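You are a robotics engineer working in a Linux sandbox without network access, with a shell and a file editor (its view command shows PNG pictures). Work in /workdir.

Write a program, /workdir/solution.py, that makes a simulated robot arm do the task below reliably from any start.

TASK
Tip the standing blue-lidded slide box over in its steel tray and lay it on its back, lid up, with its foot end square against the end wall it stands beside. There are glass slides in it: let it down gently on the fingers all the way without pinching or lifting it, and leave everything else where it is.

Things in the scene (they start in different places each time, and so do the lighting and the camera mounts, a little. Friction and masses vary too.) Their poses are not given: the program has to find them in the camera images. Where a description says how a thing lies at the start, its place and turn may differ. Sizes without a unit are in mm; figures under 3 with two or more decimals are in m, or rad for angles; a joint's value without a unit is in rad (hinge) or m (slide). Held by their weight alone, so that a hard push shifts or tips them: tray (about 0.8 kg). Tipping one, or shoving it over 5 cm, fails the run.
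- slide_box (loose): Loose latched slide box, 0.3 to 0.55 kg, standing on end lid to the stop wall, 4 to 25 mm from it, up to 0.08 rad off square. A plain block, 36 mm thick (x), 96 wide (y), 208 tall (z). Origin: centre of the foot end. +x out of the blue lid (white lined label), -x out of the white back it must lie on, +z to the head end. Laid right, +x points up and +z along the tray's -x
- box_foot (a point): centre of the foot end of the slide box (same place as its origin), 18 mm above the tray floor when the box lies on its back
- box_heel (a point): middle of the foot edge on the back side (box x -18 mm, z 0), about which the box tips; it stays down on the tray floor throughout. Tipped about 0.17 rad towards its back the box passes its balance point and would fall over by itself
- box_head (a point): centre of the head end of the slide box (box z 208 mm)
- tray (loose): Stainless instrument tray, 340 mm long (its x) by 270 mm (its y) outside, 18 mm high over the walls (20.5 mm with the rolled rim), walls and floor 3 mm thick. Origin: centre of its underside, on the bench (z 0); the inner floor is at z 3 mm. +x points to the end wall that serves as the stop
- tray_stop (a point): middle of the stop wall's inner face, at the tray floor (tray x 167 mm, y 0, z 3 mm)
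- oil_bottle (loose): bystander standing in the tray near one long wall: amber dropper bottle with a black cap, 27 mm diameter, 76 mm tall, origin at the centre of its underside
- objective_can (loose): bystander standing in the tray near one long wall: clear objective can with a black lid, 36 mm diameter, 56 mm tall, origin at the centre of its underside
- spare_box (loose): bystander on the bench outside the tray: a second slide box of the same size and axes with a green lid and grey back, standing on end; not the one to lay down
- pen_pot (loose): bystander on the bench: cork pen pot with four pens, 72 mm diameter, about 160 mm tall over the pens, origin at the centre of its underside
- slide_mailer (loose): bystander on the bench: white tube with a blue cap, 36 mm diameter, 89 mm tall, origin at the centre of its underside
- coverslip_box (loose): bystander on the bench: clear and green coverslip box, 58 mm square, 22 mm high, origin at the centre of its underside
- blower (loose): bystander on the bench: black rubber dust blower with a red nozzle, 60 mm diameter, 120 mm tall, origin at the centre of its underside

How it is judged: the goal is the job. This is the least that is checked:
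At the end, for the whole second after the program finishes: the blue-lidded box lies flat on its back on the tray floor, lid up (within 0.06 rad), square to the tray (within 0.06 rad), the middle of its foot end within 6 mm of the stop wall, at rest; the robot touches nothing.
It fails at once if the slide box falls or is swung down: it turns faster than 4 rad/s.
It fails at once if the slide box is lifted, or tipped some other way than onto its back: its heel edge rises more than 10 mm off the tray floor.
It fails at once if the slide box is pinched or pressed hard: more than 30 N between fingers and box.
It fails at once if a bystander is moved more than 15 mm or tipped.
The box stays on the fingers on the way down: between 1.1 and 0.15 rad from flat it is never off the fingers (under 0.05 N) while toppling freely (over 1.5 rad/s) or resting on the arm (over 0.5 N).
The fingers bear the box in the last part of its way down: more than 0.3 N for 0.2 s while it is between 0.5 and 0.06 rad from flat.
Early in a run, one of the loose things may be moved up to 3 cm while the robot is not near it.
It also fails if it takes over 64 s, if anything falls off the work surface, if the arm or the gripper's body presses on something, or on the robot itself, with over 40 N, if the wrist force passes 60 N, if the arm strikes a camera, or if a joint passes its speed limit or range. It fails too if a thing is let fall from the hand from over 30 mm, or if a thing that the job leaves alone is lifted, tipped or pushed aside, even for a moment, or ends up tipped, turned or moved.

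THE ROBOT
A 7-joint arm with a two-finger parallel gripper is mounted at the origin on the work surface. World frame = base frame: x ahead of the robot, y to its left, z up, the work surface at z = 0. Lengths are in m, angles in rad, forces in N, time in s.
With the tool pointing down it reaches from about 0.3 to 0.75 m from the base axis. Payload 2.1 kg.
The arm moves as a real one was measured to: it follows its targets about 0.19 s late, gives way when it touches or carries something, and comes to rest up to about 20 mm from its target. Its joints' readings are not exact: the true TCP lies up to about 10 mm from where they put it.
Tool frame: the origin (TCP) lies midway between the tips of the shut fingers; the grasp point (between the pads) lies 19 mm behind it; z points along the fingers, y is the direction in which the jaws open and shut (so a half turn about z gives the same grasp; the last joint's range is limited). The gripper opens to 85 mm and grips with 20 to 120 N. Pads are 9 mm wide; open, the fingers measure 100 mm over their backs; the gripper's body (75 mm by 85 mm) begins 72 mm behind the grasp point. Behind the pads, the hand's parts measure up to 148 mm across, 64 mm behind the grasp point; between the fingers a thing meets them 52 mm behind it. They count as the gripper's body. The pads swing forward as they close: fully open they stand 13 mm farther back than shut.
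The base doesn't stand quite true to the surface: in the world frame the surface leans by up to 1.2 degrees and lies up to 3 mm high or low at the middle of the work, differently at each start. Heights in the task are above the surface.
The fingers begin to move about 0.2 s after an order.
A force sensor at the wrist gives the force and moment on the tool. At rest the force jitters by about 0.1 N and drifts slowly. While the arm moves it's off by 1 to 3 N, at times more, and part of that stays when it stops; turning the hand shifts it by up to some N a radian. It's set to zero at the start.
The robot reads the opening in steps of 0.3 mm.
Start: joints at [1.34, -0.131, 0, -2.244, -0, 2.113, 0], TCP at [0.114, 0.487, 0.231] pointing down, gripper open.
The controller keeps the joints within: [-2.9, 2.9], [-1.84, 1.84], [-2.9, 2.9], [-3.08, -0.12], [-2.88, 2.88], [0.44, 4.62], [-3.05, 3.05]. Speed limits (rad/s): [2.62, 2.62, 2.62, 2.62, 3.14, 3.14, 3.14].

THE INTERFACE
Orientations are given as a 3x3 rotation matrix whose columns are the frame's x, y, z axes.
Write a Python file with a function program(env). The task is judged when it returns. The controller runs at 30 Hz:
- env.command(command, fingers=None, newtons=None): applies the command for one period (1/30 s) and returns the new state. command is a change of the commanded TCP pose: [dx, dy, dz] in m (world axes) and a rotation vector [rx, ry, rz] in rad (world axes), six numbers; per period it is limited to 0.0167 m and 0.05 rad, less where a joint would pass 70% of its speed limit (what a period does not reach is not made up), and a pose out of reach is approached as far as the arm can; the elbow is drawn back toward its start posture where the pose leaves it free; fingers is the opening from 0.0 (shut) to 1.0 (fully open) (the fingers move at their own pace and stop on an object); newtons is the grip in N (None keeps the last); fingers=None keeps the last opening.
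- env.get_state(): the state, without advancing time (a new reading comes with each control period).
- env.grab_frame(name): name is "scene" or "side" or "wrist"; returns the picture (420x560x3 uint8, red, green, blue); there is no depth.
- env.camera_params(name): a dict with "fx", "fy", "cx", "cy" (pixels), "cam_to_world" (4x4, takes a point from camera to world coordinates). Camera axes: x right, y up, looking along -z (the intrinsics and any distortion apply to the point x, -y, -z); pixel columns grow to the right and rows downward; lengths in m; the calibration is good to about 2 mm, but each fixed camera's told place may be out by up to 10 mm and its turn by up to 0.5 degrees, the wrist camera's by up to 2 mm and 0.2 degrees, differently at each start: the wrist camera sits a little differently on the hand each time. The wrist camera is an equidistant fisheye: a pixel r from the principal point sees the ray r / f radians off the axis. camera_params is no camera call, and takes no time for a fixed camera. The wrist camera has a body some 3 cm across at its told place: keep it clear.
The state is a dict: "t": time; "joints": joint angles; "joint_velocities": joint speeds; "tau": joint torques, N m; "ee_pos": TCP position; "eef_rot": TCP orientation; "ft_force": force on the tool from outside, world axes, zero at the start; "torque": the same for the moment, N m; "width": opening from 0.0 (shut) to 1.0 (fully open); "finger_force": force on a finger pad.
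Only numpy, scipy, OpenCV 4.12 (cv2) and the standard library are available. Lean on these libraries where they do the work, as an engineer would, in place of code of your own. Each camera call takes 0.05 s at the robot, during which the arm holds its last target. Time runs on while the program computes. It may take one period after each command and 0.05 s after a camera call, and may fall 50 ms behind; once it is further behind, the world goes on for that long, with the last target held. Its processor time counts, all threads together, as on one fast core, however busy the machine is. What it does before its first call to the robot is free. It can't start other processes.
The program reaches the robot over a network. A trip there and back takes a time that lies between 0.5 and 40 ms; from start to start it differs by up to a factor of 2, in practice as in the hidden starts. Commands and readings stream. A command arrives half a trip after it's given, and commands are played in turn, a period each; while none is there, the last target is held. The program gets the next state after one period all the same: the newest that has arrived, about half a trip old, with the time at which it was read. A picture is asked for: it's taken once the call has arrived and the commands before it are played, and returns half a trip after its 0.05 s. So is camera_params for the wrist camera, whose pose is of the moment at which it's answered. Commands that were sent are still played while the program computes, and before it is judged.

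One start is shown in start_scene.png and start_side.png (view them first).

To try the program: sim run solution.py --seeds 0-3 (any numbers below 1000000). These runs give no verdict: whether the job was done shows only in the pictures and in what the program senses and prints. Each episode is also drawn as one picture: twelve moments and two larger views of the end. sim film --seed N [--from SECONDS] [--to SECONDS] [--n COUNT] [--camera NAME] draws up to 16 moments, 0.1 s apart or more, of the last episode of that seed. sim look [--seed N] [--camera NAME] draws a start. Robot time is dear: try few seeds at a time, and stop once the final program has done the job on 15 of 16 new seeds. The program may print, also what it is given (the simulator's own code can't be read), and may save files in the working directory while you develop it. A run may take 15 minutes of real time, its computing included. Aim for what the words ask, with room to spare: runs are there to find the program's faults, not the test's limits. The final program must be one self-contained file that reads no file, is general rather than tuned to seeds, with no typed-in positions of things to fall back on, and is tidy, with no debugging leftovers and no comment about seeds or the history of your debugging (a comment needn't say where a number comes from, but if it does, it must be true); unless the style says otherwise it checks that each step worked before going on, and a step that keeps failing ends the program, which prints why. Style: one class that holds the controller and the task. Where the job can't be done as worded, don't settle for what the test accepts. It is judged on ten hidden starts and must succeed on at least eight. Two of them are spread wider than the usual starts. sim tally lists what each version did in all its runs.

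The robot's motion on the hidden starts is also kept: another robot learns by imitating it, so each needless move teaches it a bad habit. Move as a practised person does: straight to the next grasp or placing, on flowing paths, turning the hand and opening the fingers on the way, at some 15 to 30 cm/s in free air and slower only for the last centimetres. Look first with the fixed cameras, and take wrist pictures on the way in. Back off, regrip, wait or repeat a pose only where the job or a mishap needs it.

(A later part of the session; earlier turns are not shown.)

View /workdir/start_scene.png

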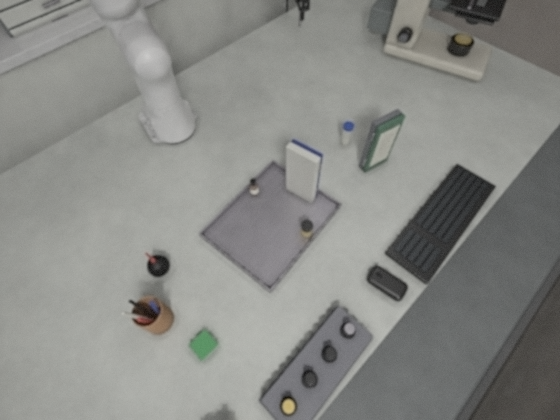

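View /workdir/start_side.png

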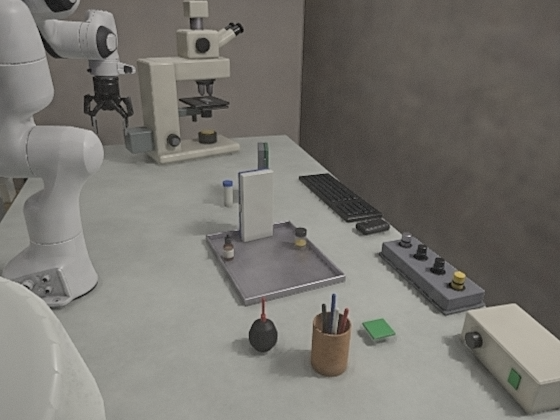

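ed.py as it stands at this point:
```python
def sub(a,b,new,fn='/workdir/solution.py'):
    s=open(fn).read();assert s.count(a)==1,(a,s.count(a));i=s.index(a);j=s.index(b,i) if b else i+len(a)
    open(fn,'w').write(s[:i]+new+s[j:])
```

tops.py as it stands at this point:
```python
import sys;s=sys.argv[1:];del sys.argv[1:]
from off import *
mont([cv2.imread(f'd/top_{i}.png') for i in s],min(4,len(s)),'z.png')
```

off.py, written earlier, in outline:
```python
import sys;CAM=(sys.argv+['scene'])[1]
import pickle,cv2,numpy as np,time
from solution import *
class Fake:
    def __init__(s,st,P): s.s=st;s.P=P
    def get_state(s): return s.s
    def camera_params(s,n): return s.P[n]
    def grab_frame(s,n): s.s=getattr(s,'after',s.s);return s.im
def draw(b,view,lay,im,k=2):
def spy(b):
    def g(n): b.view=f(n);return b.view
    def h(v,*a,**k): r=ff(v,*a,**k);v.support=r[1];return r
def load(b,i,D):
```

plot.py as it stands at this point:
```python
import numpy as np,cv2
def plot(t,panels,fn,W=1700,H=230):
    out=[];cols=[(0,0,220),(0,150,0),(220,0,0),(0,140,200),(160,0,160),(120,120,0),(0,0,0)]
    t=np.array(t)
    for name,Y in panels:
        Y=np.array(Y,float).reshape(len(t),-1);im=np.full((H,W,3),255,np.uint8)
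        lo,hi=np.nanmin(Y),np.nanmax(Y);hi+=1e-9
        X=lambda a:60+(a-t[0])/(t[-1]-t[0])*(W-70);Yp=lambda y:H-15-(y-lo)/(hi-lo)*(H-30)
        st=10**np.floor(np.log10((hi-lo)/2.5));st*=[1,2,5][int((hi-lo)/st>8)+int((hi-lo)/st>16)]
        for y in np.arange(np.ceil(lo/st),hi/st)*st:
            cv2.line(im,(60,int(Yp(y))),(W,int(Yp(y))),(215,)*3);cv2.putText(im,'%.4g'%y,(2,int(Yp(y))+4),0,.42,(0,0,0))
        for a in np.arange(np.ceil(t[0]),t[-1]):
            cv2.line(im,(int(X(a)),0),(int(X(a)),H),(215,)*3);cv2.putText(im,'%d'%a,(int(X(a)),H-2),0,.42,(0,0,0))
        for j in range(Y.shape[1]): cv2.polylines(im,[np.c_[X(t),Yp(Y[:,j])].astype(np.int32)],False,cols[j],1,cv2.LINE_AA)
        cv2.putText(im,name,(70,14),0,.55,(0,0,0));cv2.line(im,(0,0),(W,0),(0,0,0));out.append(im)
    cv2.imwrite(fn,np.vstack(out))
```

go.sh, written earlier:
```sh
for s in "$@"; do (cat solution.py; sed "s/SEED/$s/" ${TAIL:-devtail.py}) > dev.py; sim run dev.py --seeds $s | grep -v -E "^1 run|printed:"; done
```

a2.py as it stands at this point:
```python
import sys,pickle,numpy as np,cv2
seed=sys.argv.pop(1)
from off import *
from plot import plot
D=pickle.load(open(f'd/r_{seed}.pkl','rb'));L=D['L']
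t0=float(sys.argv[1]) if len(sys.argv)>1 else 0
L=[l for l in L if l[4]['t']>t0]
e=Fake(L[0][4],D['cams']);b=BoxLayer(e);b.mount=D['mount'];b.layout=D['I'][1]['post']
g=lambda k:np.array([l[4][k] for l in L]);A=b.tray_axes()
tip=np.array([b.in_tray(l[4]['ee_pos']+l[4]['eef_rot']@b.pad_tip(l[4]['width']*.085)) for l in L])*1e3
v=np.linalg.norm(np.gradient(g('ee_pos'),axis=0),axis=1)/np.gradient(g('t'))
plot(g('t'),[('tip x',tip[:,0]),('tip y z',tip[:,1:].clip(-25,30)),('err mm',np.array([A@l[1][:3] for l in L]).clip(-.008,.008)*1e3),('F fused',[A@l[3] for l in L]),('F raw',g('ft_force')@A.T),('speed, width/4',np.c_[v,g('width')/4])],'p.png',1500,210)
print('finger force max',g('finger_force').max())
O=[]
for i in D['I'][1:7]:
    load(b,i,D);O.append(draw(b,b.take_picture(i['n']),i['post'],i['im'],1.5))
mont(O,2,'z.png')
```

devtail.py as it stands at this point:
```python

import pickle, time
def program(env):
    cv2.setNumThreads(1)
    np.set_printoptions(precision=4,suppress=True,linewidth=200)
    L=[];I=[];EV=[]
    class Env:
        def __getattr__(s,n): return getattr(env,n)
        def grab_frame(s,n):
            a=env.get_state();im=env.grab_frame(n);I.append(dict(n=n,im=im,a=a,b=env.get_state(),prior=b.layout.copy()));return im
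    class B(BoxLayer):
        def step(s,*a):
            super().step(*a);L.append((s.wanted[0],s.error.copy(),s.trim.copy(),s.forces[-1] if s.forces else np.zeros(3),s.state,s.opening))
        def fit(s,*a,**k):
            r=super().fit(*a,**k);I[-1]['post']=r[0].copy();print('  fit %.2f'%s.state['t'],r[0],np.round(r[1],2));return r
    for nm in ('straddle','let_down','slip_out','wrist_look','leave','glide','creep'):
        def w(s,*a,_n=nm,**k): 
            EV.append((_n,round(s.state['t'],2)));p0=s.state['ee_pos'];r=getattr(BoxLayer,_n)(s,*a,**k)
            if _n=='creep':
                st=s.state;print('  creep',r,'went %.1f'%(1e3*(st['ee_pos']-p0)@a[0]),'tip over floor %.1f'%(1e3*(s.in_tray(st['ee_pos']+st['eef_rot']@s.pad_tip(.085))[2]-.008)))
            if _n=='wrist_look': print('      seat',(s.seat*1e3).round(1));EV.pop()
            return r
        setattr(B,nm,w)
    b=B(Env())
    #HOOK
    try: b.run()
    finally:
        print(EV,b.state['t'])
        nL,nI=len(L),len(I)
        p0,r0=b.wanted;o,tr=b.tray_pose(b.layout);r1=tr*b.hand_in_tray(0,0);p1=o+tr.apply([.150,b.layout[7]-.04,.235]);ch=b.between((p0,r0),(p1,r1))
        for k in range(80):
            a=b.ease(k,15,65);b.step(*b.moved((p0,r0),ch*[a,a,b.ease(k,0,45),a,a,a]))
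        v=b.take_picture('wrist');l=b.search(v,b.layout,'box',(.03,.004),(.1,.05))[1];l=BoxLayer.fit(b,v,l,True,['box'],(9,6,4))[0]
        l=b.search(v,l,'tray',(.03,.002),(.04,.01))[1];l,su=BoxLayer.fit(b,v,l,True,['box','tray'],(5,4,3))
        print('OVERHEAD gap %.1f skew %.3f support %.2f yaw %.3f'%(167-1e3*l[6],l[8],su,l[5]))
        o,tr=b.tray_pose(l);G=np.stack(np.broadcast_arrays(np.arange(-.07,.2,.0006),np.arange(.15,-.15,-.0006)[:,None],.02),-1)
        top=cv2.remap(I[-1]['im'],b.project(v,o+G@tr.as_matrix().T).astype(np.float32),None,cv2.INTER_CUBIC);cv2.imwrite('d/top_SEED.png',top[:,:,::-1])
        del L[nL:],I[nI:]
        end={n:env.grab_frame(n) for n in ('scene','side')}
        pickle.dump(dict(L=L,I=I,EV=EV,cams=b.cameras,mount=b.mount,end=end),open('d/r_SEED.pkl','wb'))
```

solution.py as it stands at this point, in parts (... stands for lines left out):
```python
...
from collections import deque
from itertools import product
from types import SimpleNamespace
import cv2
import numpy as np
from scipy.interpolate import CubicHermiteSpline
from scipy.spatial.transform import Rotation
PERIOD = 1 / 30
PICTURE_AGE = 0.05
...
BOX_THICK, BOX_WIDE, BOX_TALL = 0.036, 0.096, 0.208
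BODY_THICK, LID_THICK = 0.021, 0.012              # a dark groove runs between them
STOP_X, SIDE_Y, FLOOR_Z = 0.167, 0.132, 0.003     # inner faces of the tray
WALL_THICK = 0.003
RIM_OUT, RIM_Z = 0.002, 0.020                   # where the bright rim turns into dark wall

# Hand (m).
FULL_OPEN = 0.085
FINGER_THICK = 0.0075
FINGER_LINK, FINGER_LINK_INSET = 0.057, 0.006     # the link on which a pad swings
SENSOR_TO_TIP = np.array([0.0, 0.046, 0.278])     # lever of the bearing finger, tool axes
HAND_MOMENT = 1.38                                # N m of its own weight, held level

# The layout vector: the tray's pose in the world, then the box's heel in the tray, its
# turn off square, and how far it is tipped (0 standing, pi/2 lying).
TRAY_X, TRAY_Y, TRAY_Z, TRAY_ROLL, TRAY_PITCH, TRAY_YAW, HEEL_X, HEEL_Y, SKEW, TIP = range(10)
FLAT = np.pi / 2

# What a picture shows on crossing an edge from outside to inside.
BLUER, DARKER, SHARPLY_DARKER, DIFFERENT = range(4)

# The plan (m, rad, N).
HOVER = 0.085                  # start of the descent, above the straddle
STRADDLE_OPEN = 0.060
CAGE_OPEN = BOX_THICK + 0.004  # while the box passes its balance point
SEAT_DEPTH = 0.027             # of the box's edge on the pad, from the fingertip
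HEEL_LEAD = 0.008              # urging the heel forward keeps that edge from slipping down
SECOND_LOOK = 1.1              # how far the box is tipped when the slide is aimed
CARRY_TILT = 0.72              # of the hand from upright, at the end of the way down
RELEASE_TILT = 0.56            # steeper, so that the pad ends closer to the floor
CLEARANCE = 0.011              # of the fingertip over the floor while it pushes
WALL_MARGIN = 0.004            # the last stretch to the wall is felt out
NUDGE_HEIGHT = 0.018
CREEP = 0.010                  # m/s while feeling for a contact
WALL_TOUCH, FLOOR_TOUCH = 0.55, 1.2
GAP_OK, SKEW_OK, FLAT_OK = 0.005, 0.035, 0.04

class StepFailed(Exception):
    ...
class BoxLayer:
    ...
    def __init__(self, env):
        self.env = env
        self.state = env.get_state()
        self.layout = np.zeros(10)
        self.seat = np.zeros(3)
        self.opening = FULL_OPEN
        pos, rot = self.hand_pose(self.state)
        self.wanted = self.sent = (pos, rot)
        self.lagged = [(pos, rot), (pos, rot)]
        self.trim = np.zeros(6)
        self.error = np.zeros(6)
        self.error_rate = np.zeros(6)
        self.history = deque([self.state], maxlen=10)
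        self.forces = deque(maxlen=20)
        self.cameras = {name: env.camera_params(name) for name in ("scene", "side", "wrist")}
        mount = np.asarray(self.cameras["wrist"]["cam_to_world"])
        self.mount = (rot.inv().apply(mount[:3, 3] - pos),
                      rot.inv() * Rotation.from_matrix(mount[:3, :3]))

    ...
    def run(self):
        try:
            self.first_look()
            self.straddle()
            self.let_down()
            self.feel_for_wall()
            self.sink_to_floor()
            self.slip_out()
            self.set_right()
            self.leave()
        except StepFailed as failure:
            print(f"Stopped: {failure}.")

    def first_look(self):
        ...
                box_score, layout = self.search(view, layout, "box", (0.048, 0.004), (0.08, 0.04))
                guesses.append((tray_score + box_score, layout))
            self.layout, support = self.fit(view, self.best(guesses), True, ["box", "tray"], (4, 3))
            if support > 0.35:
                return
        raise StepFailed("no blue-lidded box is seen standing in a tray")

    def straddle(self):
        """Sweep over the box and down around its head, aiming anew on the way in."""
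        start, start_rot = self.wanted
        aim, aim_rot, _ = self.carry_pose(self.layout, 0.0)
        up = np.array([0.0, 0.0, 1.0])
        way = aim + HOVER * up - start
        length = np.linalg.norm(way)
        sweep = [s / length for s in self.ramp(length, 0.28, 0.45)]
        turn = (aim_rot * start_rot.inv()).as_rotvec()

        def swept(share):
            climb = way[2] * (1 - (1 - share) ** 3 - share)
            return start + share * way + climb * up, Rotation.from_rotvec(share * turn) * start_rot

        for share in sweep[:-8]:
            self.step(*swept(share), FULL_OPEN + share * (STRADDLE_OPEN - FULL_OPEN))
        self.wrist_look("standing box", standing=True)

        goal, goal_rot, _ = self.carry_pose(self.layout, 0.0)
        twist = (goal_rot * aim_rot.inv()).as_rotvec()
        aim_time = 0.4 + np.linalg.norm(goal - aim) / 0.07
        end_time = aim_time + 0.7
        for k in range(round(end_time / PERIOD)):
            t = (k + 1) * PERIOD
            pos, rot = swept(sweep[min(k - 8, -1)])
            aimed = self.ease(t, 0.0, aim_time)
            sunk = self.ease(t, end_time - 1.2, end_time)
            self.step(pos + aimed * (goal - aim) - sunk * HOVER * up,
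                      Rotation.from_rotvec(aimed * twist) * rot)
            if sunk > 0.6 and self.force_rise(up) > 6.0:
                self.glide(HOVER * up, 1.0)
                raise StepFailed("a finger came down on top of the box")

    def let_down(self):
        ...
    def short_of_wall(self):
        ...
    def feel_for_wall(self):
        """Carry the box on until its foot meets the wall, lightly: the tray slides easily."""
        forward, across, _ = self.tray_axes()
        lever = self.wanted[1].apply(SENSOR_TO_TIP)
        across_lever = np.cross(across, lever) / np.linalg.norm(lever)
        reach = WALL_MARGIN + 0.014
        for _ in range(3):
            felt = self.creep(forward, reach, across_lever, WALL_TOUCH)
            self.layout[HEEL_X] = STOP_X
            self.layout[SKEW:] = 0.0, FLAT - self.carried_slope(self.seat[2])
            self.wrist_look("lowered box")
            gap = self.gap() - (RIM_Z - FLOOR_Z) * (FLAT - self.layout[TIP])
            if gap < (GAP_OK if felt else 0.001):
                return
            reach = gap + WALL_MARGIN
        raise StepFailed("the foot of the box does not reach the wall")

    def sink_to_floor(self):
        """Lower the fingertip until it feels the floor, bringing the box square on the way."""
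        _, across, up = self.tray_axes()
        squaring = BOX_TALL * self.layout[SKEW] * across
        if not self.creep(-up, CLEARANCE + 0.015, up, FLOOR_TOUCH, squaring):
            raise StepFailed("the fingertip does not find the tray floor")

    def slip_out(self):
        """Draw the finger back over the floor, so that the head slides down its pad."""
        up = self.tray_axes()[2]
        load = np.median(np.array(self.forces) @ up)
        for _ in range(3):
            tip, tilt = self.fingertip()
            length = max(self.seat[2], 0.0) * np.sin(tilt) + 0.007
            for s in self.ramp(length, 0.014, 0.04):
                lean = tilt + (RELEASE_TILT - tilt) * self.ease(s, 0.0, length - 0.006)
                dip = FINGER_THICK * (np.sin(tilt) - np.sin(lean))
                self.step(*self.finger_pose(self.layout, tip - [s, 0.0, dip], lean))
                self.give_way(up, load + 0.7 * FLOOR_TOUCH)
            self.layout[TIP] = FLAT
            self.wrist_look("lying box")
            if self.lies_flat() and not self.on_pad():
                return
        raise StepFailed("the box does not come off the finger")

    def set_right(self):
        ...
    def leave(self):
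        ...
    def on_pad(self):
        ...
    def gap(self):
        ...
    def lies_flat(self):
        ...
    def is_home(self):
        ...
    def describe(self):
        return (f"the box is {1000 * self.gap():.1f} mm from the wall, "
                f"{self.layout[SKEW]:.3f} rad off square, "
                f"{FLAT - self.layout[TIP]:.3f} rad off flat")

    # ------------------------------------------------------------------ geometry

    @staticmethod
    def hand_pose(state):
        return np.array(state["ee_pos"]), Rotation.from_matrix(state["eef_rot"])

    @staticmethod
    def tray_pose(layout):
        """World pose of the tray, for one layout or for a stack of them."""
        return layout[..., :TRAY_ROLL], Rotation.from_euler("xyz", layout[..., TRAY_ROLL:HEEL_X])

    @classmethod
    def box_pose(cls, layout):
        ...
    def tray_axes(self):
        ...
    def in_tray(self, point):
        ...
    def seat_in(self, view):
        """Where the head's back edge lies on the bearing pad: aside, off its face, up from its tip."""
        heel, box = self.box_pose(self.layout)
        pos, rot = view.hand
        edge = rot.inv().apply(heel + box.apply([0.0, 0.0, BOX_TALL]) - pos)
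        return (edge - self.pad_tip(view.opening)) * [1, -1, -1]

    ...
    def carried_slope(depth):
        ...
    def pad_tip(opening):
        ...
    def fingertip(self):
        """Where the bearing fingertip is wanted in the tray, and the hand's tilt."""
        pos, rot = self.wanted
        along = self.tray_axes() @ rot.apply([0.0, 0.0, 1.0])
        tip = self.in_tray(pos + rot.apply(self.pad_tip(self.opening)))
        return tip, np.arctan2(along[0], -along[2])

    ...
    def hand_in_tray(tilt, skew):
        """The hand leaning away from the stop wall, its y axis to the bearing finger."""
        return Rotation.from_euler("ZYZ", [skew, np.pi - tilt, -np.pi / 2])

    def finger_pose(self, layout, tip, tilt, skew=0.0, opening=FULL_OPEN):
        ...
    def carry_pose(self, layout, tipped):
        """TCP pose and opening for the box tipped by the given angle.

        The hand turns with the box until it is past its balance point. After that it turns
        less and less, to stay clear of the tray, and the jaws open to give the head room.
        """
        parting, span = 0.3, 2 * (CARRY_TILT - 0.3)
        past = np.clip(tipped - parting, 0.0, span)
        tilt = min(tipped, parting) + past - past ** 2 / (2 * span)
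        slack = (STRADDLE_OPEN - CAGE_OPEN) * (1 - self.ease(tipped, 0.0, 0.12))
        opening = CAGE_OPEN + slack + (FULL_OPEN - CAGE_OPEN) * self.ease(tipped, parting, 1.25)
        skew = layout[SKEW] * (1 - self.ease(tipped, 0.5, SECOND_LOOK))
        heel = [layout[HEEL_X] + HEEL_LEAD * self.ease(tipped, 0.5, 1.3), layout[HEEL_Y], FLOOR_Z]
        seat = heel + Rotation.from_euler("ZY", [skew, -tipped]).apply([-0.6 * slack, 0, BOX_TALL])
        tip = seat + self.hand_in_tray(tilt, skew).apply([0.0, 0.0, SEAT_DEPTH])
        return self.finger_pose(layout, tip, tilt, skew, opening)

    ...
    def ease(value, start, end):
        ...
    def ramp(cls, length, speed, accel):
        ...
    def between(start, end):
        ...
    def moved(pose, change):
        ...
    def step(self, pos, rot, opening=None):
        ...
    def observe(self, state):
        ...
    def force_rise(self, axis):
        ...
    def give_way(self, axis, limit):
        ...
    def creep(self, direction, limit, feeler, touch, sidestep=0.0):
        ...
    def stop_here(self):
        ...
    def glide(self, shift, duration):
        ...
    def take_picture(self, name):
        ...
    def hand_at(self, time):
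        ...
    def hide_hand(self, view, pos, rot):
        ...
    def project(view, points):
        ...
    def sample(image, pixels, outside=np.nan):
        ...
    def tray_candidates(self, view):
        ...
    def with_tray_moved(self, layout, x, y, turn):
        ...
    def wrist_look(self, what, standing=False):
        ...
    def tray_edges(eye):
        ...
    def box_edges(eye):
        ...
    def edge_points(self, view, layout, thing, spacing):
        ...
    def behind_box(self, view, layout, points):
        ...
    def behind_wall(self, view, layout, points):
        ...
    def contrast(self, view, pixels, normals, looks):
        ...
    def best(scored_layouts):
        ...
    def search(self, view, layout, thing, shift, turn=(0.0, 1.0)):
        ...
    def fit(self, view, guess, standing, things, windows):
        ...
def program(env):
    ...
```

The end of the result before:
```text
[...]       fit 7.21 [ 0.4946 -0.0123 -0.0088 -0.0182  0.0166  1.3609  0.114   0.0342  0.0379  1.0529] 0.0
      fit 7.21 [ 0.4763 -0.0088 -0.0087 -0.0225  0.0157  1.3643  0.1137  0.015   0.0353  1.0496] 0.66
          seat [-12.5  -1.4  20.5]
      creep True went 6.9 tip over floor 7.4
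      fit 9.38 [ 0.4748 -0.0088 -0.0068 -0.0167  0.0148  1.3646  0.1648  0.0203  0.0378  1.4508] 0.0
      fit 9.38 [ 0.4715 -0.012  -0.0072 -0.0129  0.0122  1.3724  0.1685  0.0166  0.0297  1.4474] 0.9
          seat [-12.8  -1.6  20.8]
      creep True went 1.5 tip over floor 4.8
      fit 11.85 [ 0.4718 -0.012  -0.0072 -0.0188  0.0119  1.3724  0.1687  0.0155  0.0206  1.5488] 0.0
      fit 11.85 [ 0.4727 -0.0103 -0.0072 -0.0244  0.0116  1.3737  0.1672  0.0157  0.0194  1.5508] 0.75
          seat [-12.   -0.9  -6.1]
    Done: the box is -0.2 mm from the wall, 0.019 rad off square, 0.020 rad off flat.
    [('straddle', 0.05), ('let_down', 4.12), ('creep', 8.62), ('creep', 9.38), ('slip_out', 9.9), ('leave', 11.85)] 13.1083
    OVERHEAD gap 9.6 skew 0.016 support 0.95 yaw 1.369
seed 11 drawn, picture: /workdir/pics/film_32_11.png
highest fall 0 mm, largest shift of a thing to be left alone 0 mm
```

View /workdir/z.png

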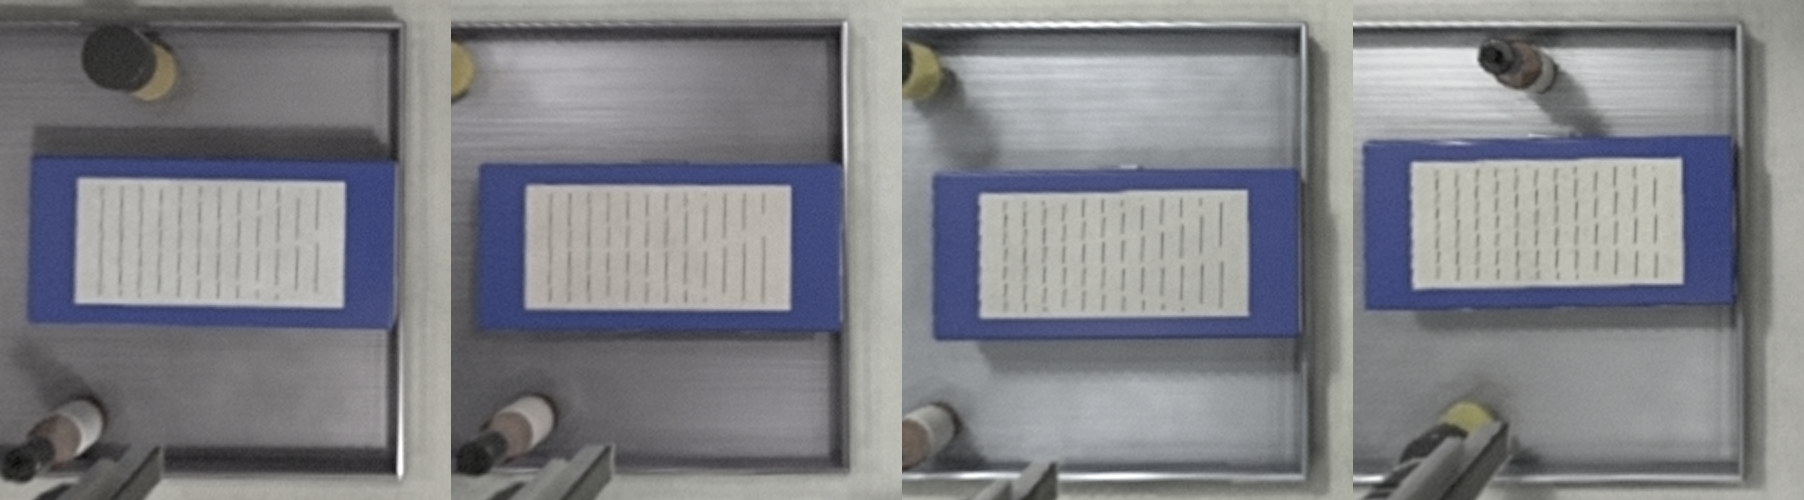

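```bash
cd /workdir; sed -i "s/b.layout=D\['I'\]\[1\]\['post'\]/b.layout=D['I'][-1]['post']/" a2.py; python3 a2.py 11 7.5; python3 - <<'E'
import pickle,cv2,numpy as np
O=[]
for s in (11,8,3):
    I=pickle.load(open(f'/workdir/d/r_{s}.pkl','rb'))['I'];O.append(np.vstack([cv2.resize(cv2.convertScaleAbs(I[k]['im'][235:335,110:210,::-1],alpha=1.8),None,fx=4.5,fy=4.5,interpolation=cv2.INTER_CUBIC) for k in(3,4)]))
cv2.imwrite('/workdir/z.png',np.hstack(O))
E
```

View /workdir/p.png

View /workdir/z.png

```text
finger force max 2.441128951837186
```

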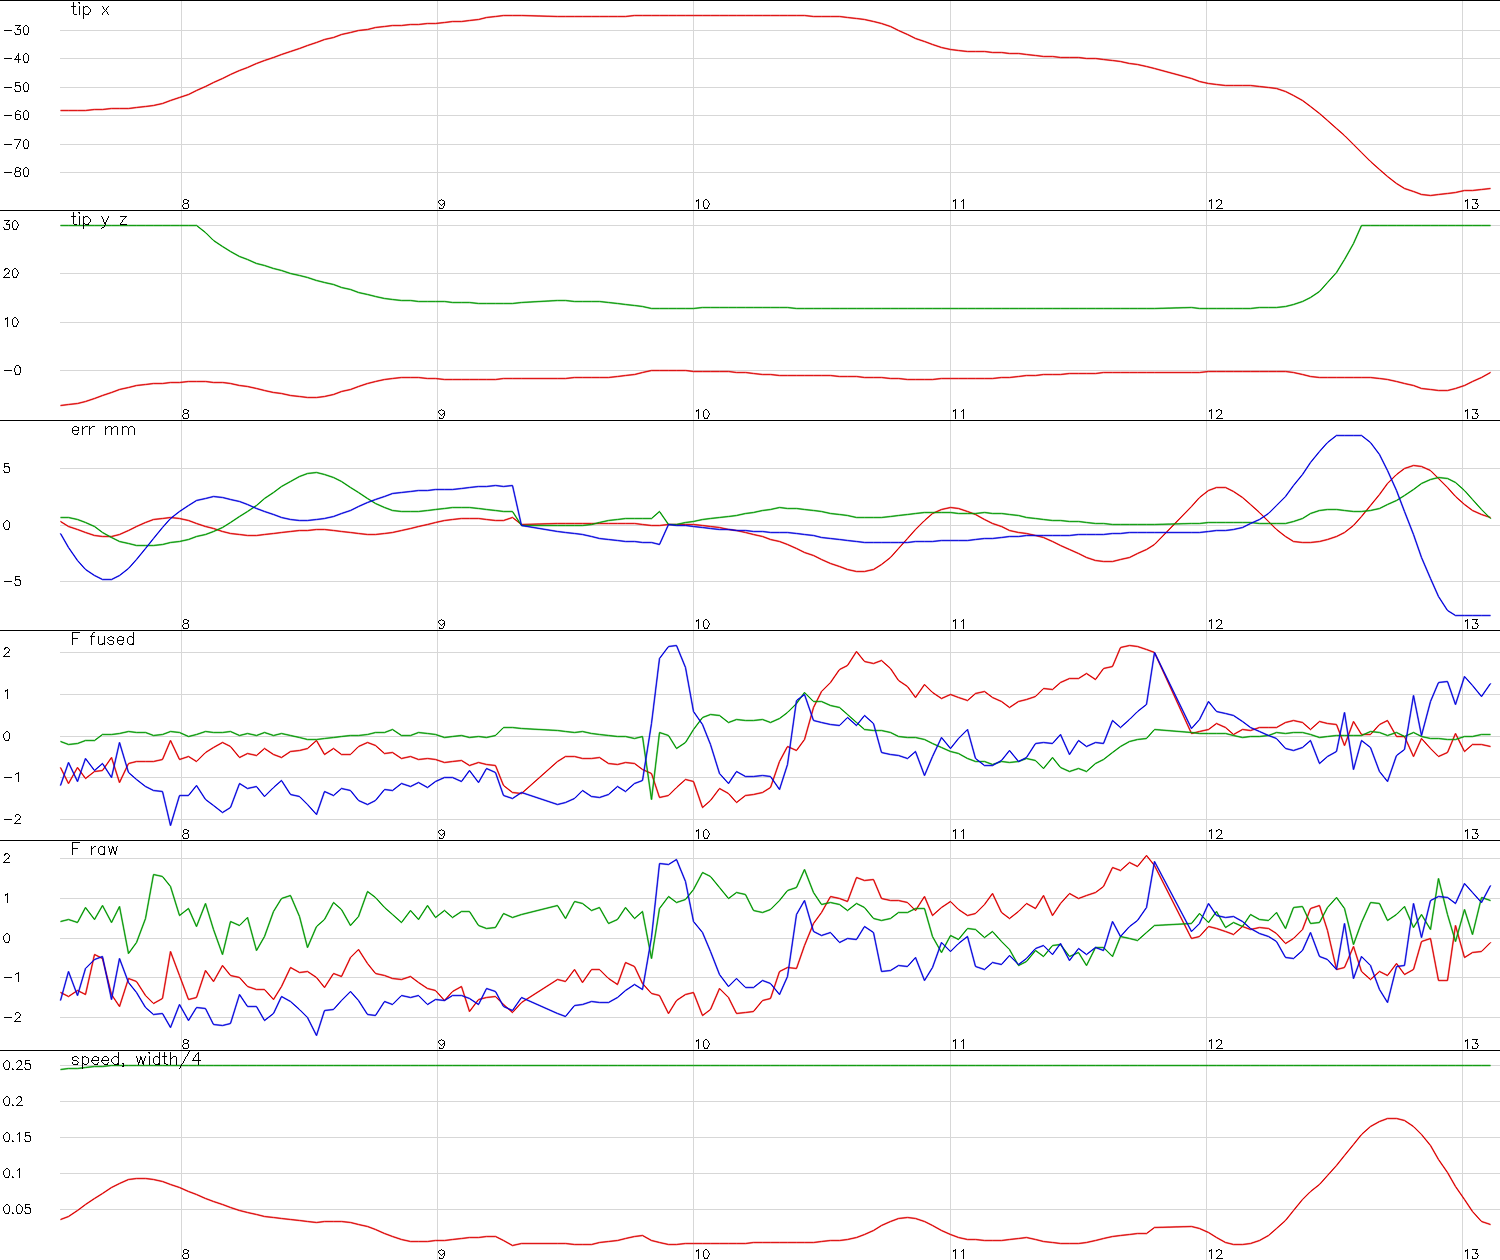

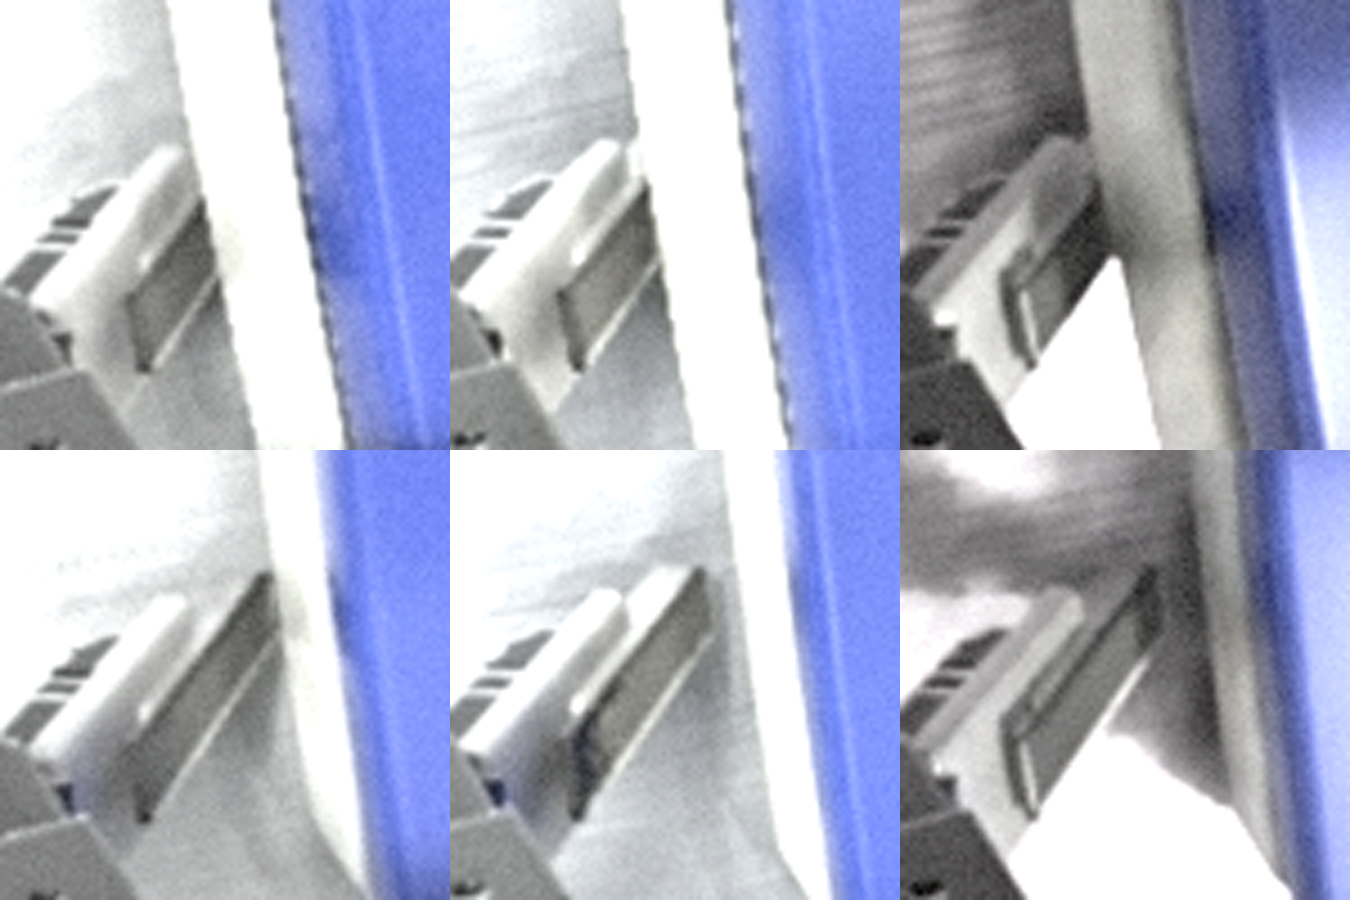

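```bash
cd /workdir; cat > kin.py <<'E'
import pickle,numpy as np,cv2
np.set_printoptions(precision=3,suppress=True,linewidth=200)
DH=[(0,.333,0),(0,0,-np.pi/2),(0,.316,np.pi/2),(.0825,0,np.pi/2),(-.0825,.384,-np.pi/2),(0,0,np.pi/2),(.088,0,np.pi/2)]
def fk(q):
    T=np.eye(4);o=[]
    for (a,d,al),t in zip(DH,q):
        c,s,ca,sa=np.cos(t),np.sin(t),np.cos(al),np.sin(al)
        T=T@np.array([[c,-s,0,a],[s*ca,c*ca,-sa,-d*sa],[s*sa,c*sa,ca,d*ca],[0,0,0,1]]);o.append(T)
    return o
if __name__=='__main__':
  for sd in (0,1,2,3,5,8,11):
    D=pickle.load(open(f'd/r_{sd}.pkl','rb'));S=[l[4] for l in D['L']];Q=np.array([s['joints'] for s in S])
    k=Q[:,3].argmax();s=S[k];T=fk(s['joints'])
    a,b=[cv2.GaussianBlur(x.astype(np.float32),(0,0),1) for x in(D['I'][0]['im'],D['end']['scene'])]
    print(sd,s['eef_rot'].T@(s['ee_pos']-T[6][:3,3]),round(s['t'],1),Q[k],'r7 %.3f r5 %.3f'%tuple(np.linalg.norm(T[i][:3,3]-[0,0,.333]) for i in(6,4)),Q.min(0),Q.max(0))
  for q4 in(-1.3,-1.1,-.9,-.7,-.47): print(q4,np.linalg.norm(fk([0,0,0,q4,0,0,0])[4][:3,3]-[0,0,.333]))
E
python3 kin.py
```

```text
0 [-0.    -0.     0.298] 3.4 [ 0.526  0.012 -0.301 -2.014 -0.023  2.007  0.453] r7 0.597 r5 0.517 [-0.451 -0.357 -0.34  -2.387 -0.082  1.995 -0.944] [ 1.34   0.378  0.144 -2.014  0.991  2.448  0.51 ]
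1 [-0.     0.     0.298] 7.3 [-0.225  0.859  0.091 -1.276  0.518  1.668 -0.755] r7 0.741 r5 0.662 [-0.264 -0.257 -0.366 -2.302 -0.059  1.664 -0.777] [ 1.34   0.9    0.209 -1.276  0.528  2.133  0.   ]
2 [ 0.    -0.     0.298] 3.5 [ 0.566  0.177 -0.287 -1.826  0.03   1.979  0.554] r7 0.643 r5 0.561 [-0.345 -0.269 -0.331 -2.315 -0.053  1.965 -0.822] [ 1.34   0.441  0.176 -1.826  0.999  2.455  0.595]
3 [-0.    -0.     0.298] 7.8 [-0.248  0.561 -0.008 -1.833  0.683  1.952 -0.855] r7 0.636 r5 0.559 [-0.377 -0.318 -0.356 -2.365 -0.075  1.913 -0.859] [ 1.34   0.587  0.194 -1.833  0.683  2.28   0.205]
5 [0.    0.    0.298] 3.6 [ 0.453  0.353 -0.342 -1.56   0.111  1.888  0.247] r7 0.698 r5 0.616 [-0.474 -0.288 -0.376 -2.342 -0.064  1.888 -0.676] [ 1.34   0.748  0.245 -1.56   0.674  2.23   0.247]
8 [-0.     0.     0.298] 3.0 [ 0.781  0.292 -0.272 -1.655  0.065  1.923  0.229] r7 0.679 r5 0.597 [-0.122 -0.161 -0.292 -2.245 -0.018  1.923 -0.715] [ 1.34   0.683  0.237 -1.655  0.694  2.243  0.229]
11 [-0.    -0.     0.298] 3.5 [ 0.527 -0.101 -0.285 -2.178 -0.064  2.069  0.586] r7 0.554 r5 0.474 [-0.38  -0.413 -0.425 -2.503 -0.099  2.039 -0.979] [ 1.34   0.313  0.06  -2.178  1.061  2.459  0.6  ]
-1.3 0.6584017757663457
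-1.1 0.683934725248485
-0.9 0.7027050393647115
-0.7 0.7145195933977186
-0.47 0.7193534022744118
```

```bash
cd /workdir; python3 - <<'E'
from ed import sub
sub('SEAT_DEPTH = 0.027',None,'SEAT_DEPTH = 0.030');sub('CLEARANCE = 0.011',None,'CLEARANCE = 0.014')
sub('HAND_MOMENT =',None,'''TCP_TO_WRIST = np.array([0.0, 0.0, -0.298])
SHOULDER = np.array([0.0, 0.0, 0.333])
EASY_REACH = 0.75                                 # shoulder to wrist, elbow still well bent
HAND_MOMENT =''')
sub('        self.opening = FULL_OPEN\n',None,'        self.cant = Rotation.identity()\n        self.opening = FULL_OPEN\n')
sub('            self.straddle()\n',None,'            self.choose_cant()\n            self.straddle()\n')
sub('    def straddle',None,'''    def choose_cant(self):
        """For a far tray, cant the hand in the plane of its pads to bring the wrist in reach."""
        def stretch(angle):
            self.cant = Rotation.from_euler("y", angle)
            poses = [self.carry_pose(self.layout, tipped) for tipped in (0.0, 0.6, 1.2)]
            wrists = np.array([pos + rot.apply(TCP_TO_WRIST) for pos, rot, _ in poses])
            return max(np.linalg.norm(wrists - SHOULDER, axis=1).max(), EASY_REACH)

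        angles = sorted(np.linspace(-0.35, 0.35, 15), key=abs)
        self.cant = Rotation.from_euler("y", min(angles, key=stretch))

    def straddle''')
sub('''    @staticmethod
    def hand_in_tray(tilt''',None,'    def hand_in_tray(self, tilt')
sub('np.pi - tilt, -np.pi / 2])',None,'np.pi - tilt, -np.pi / 2]) * self.cant')
sub('        tip = seat + self.hand_in_tray','\n','        tip = seat - Rotation.from_euler("ZY", [skew, -tilt]).apply([0.0, 0.0, SEAT_DEPTH])')
sub('return (edge - self.pad_tip(view.opening))',None,'return self.cant.apply(edge - self.pad_tip(view.opening))')
sub('along = self.tray_axes() @ rot.apply([0.0, 0.0, 1.0])',None,'jaws = self.tray_axes() @ rot.apply([0.0, -1.0, 0.0])')
sub('np.arctan2(along[0], -along[2])',None,'np.arctan2(jaws[2], jaws[0])')
sub('        if not self.creep(-up','    def slip_out','''        for _ in range(3):
            if not self.creep(-up, CLEARANCE + 0.012, up, FLOOR_TOUCH, squaring):
                break
            if self.fingertip()[0][2] < FLOOR_Z + FINGER_THICK + 0.006:
                return
            squaring = 0.0
        raise StepFailed("the fingertip does not find the tray floor")

''')
sub('np.sin(tilt) + 0.007',None,'np.sin(tilt) + 0.011');sub('length - 0.006)',None,'length - 0.009)');sub('length, 0.014, 0.04)',None,'length, 0.016, 0.05)')
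s=open('devtail.py').read().replace("print('  fit %.2f'%s.state['t'],r[0],np.round(r[1],2));","len(a[3])>1 and print('  fit %.2f'%s.state['t'],r[0],np.round(r[1],2));").replace("        nL,nI=","        print('cant',b.cant.as_rotvec());b.cant=Rotation.identity()\n        nL,nI=").replace("'tray',(.03,.002),(.04,.01)","'tray',(.006,.001),(.02,.01)").replace("l=b.search(v,l,'tray'","l=b.with_tray_moved(l,l[6]-b.layout[6],l[7]-b.layout[7],0);l=b.search(v,l,'tray'")
open('devtail.py','w').write(s)
def hook(n,h): open(n,'w').write(s.replace('    #HOOK',h))
stale='''    f=b.first_look
    def g(): f();b.layout[6:9]+=%s
    b.first_look=g
'''
hook('t_a.py','    globals()["EASY_REACH"]=.6\n'+stale%'[-.02,.022,0]')
hook('t_b.py',stale%'[.01,.03,.1]')
hook('t_c.py',stale%'[.03,0,-.1]'+'''    globals()["WALL_MARGIN"]=.009
    def h():
        b.layout[6]=.157;b.layout[8:]=0,1.43;b.wrist_look('x');b.layout[8]+=.06
    b.feel_for_wall=h
''')
E
TAIL=t_a.py bash go.sh 9; TAIL=t_b.py bash go.sh 12; TAIL=t_c.py bash go.sh 7; python3 tops.py 9 12 7
```

View /workdir/z.png

```text
seed 9: ran (18.94 s, 0.49 s of it while the program computed)
  peaks (forces smoothed over 0.04 s; joint_speed as a share of its limit): {'wrist_N': 4.26, 'joint_speed': 0.26}
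      fit 0.05 [ 0.5966 -0.0084  0.0022  0.0022 -0.0015  1.8623  0.124   0.0153  0.0648  0.    ] 0.57
      fit 2.79 [ 0.6054 -0.0203  0.0026 -0.0047  0.0387  1.8921  0.121   0.0022  0.0598 -0.    ] 0.72
          seat [ 46.7   0.1 -59.5]
      fit 7.60 [ 0.5934 -0.0168 -0.0015  0.0158  0.0421  1.8974  0.1293  0.0112  0.0654  1.0574] 0.91
          seat [-5.5 -0.9 19.8]
      creep True went 9.9 tip over floor 13.9
      fit 10.00 [ 0.5942 -0.0154 -0.0002  0.0199  0.0396  1.8993  0.1659  0.012  -0.0005  1.4156] 0.71
          seat [-5.9 -0.7 20.4]
      creep True went 13.1 tip over floor -0.1
      fit 13.50 [ 0.6002 -0.0189  0.0001  0.0247  0.039   1.9093  0.1666  0.0126 -0.0274  1.552 ] 0.67
          seat [-4.8 -0.4 -0.3]
    Done: the box is 0.4 mm from the wall, -0.027 rad off square, 0.019 rad off flat.
    [('straddle', 0.05), ('let_down', 4.52), ('creep', 8.95), ('creep', 10.0), ('slip_out', 11.55), ('leave', 13.5)] 14.7583
    cant [0.  0.3 0. ]
    OVERHEAD gap 0.5 skew -0.026 support 0.83 yaw 1.899
seed 9 drawn, picture: /workdir/pics/film_33_9.png
highest fall 0 mm, largest shift of a thing to be left alone 7 mm
seed 12: ran (18.25 s, 0.47 s of it while the program computed)
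  peaks (forces smoothed over 0.04 s; joint_speed as a share of its limit): {'wrist_N': 3.86, 'joint_speed': 0.34}
      fit 0.05 [ 0.449   0.1435 -0.0026 -0.0031 -0.0017  1.4454  0.1041 -0.0051 -0.0832  0.    ] 0.77
      fit 2.15 [ 0.4598  0.1299  0.0006 -0.0091  0.0155  1.4737  0.1159 -0.0068 -0.0626 -0.    ] 0.9
          seat [ 55.7  -8.4 -54.8]
      fit 7.00 [ 0.4414  0.1308 -0.006  -0.03    0.0185  1.4756  0.1282 -0.0072  0.0312  1.051 ] 0.59
          seat [-13.8  -3.   19.5]
      creep True went 12.3 tip over floor 11.4
      fit 9.74 [ 0.4375  0.1322 -0.0043 -0.0241  0.0168  1.478   0.1685 -0.0057  0.0267  1.4321] 0.7
          seat [-14.5  -2.4  20.5]
      creep True went 5.9 tip over floor 3.7
      fit 12.82 [ 0.4385  0.1342 -0.0039 -0.0276  0.0164  1.4807  0.17   -0.0057  0.0001  1.5624] 0.7
          seat [-13.2   5.6 -13.3]
    Done: the box is -3.0 mm from the wall, 0.000 rad off square, 0.008 rad off flat.
    [('straddle', 0.05), ('let_down', 3.92), ('creep', 8.35), ('creep', 9.74), ('slip_out', 10.83), ('leave', 12.82)] 14.075
    cant [0. 0. 0.]
    OVERHEAD gap -1.3 skew -0.004 support 0.94 yaw 1.475
seed 12 drawn, picture: /workdir/pics/film_34_12.png
highest fall 0 mm, largest shift of a thing to be left alone 0 mm
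seed 7: ran (20.17 s, 0.55 s of it while the program computed)
  peaks (forces smoothed over 0.04 s; joint_speed as a share of its limit): {'wrist_N': 4.27, 'joint_speed': 0.31}
      fit 0.05 [ 0.5386  0.1514 -0.0014 -0.0028 -0.0025  1.4633  0.1196  0.0078  0.0379  0.    ] 0.64
      fit 2.41 [ 0.5722  0.1236 -0.0038 -0.0208 -0.0158  1.5081  0.1262  0.0097  0.0513  0.    ] 0.59
          seat [ 44.3 -43.7 -57.5]
      fit 7.47 [ 0.5554  0.1418 -0.0013 -0.0244 -0.0155  1.5011  0.1197  0.0129  0.0458  1.0695] 0.81
          seat [-12.5  -2.6  26.8]
      fit 8.88 [ 0.5549  0.1444 -0.0007 -0.015  -0.0154  1.5023  0.1486  0.016   0.0409  1.3886] 0.86
          seat [-12.9  -2.7  27.5]
      creep True went 6.7 tip over floor 6.6
      fit 11.72 [ 0.5551  0.1462 -0.0001 -0.0139 -0.0163  1.5059  0.1523  0.0164  0.0052  1.557 ] 0.77
          seat [-11.2   4.9 -12.6]
      fit 14.72 [ 0.5566  0.1465  0.0003 -0.0154 -0.0161  1.5063  0.1658  0.0175  0.0096  1.5586] 0.76
          seat [ -8.9  -7.1 -11.5]
    Done: the box is 1.2 mm from the wall, 0.010 rad off square, 0.012 rad off flat.
    [('straddle', 0.05), ('let_down', 4.38), ('creep', 8.88), ('slip_out', 9.47), ('glide', 11.72), ('glide', 12.38), ('glide', 13.88), ('leave', 14.72)] 15.9917
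    cant [0. 0. 0.]
    OVERHEAD gap -2.0 skew -0.004 support 0.52 yaw 1.510
seed 7 drawn, picture: /workdir/pics/film_35_7.png
highest fall 0 mm, largest shift of a thing to be left alone 1 mm
```

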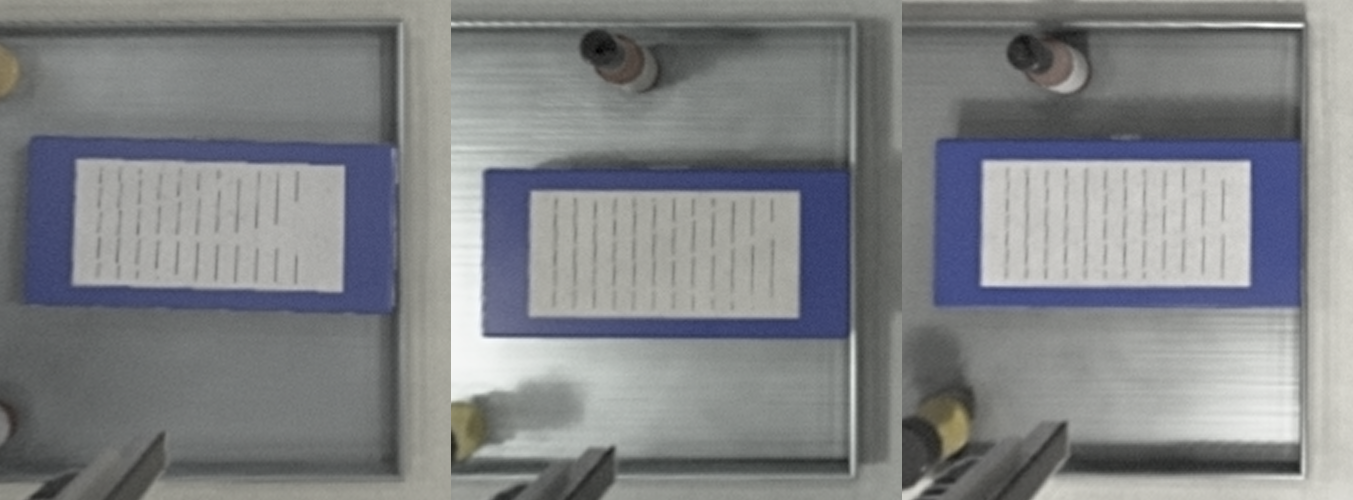

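```bash
cd /workdir; cat > rel.py <<'E'
import sys;seeds=sys.argv[1:];del sys.argv[1:]
from off import *
from plot import plot
O=[]
for sd in seeds:
    D=pickle.load(open(f'd/r_{sd}.pkl','rb'));ev=dict(D['EV']);t0=ev['slip_out']
    L=[l for l in D['L'] if t0-1.6<l[4]['t']<t0+2.9]
    b=BoxLayer(Fake(L[0][4],D['cams']));b.layout=D['I'][3]['post'];A=b.tray_axes()
    tip=np.array([b.in_tray(l[4]['ee_pos']+l[4]['eef_rot']@(b.pad_tip(.085)+[0,.0075,0])) for l in L])*1e3
    t=np.array([l[4]['t'] for l in L]);tip-=tip[np.searchsorted(t,t0)]
    plot(t,[(sd+' tip x',tip[:,0]),('low corner y z',tip[:,1:]),('F',[A@l[3] for l in L]),('trim',[A@l[2][:3]*1e3 for l in L])],'p.png',600,230);O.append(cv2.imread('p.png'))
mont(O,3,'p.png')
E
python3 rel.py 9 12 7 3 5 8
```

View /workdir/p.png

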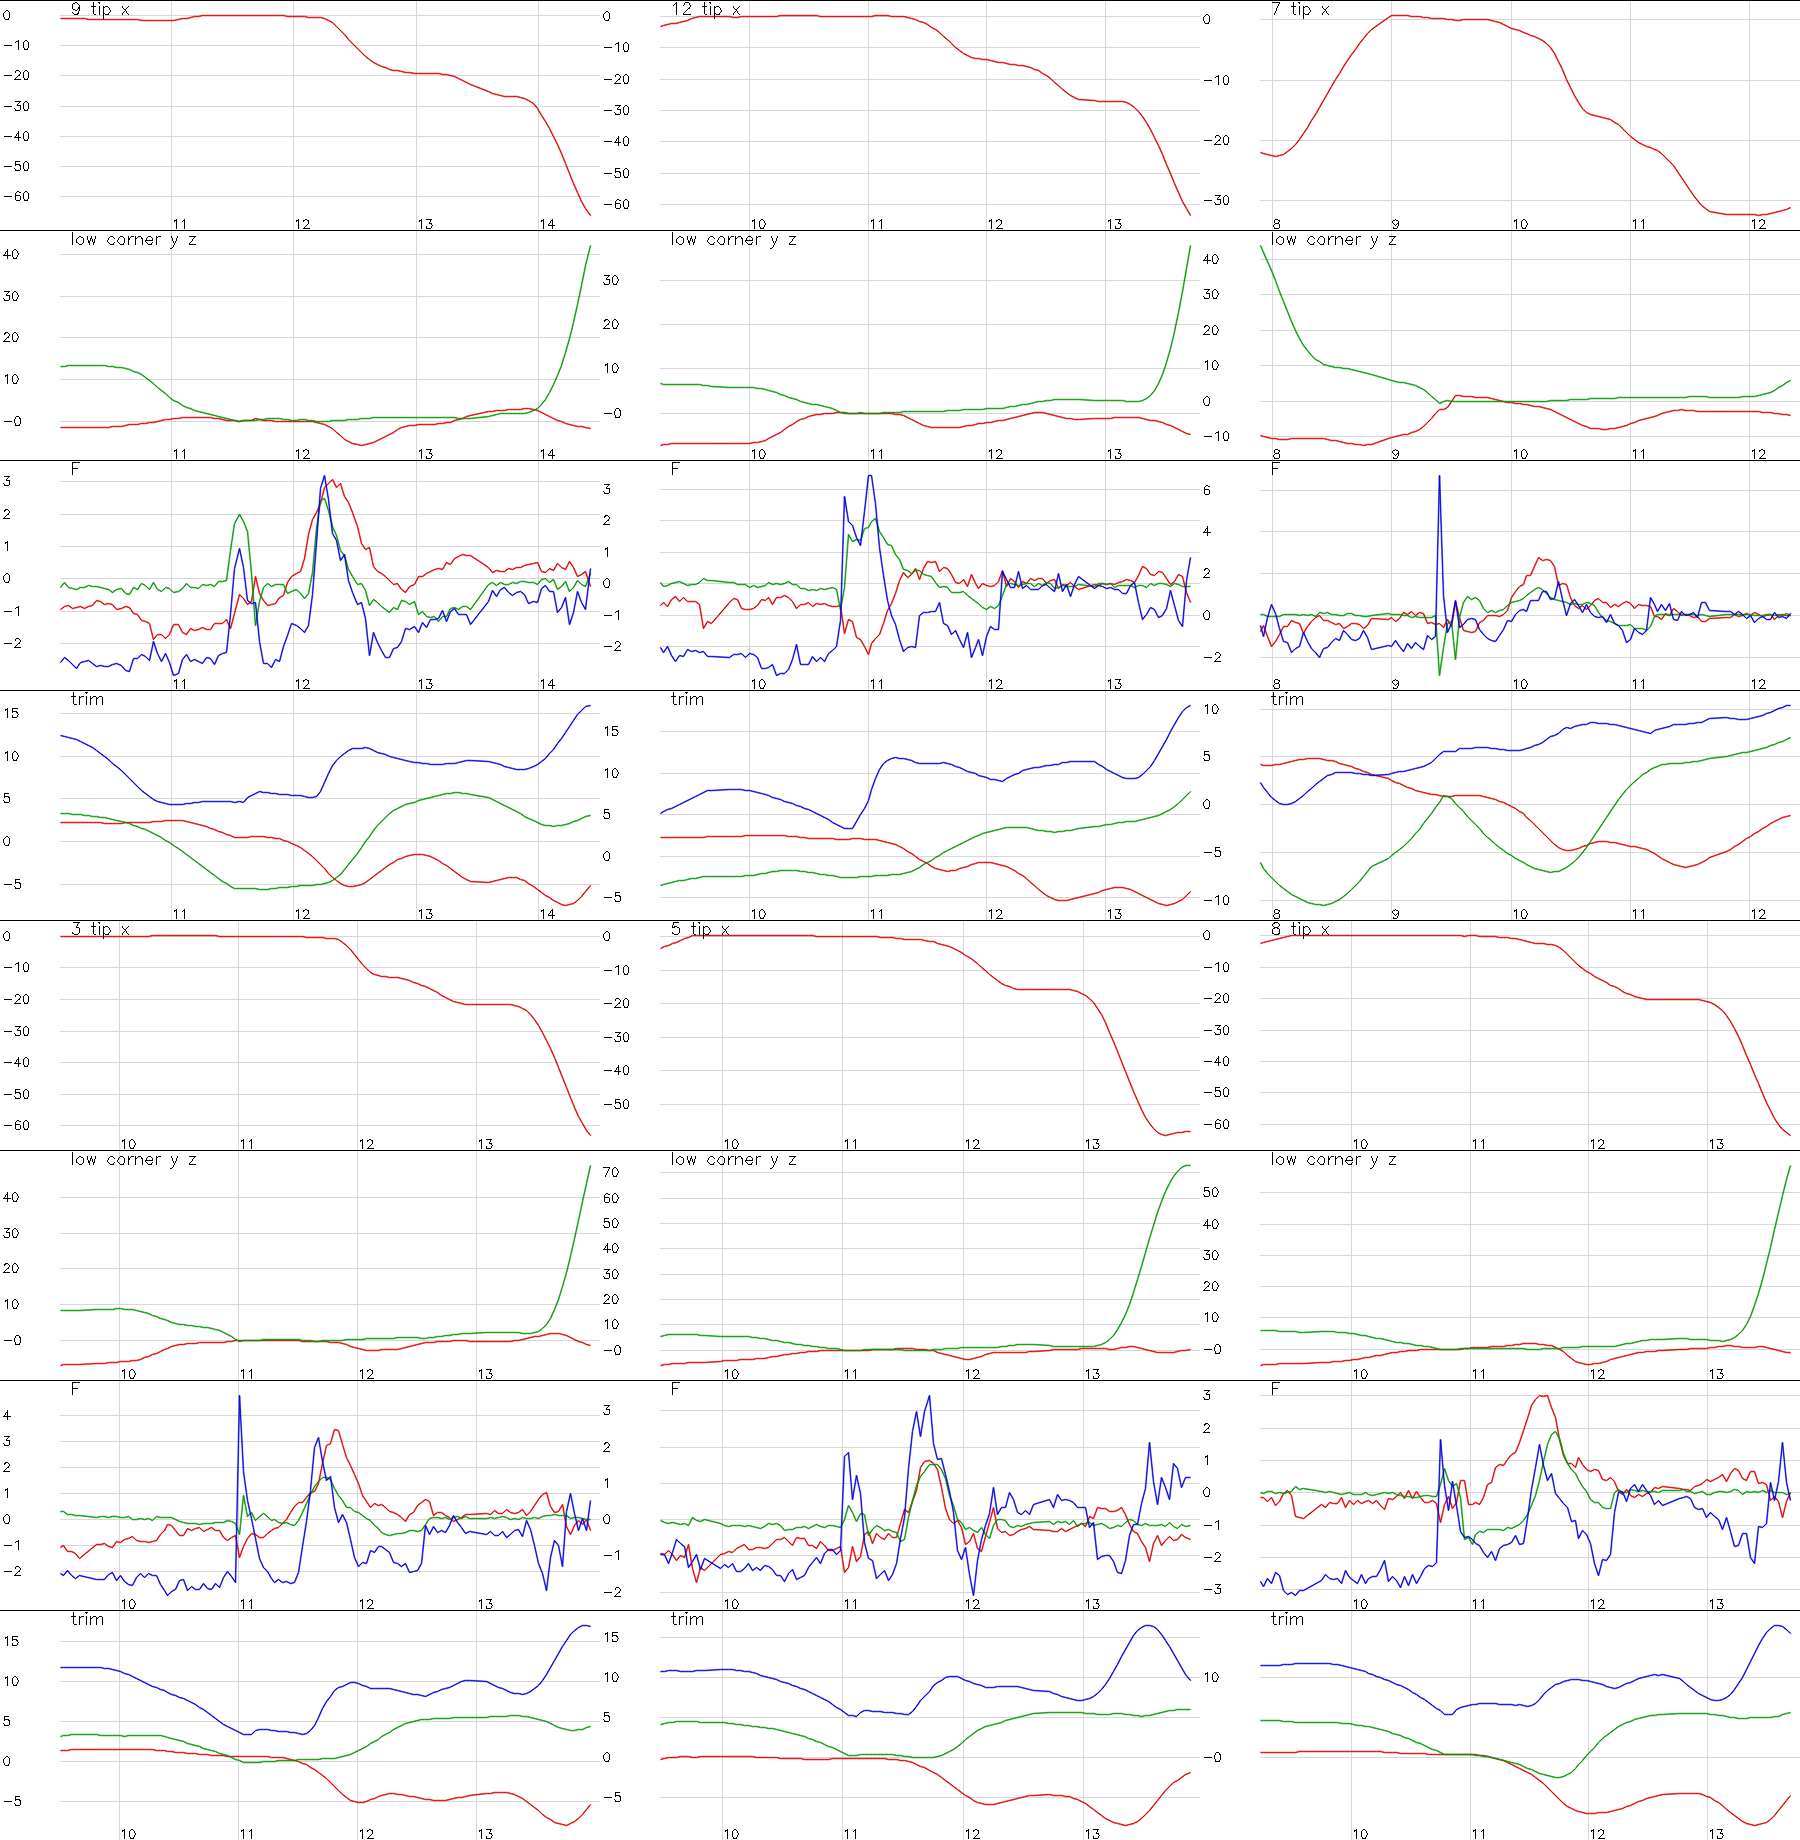

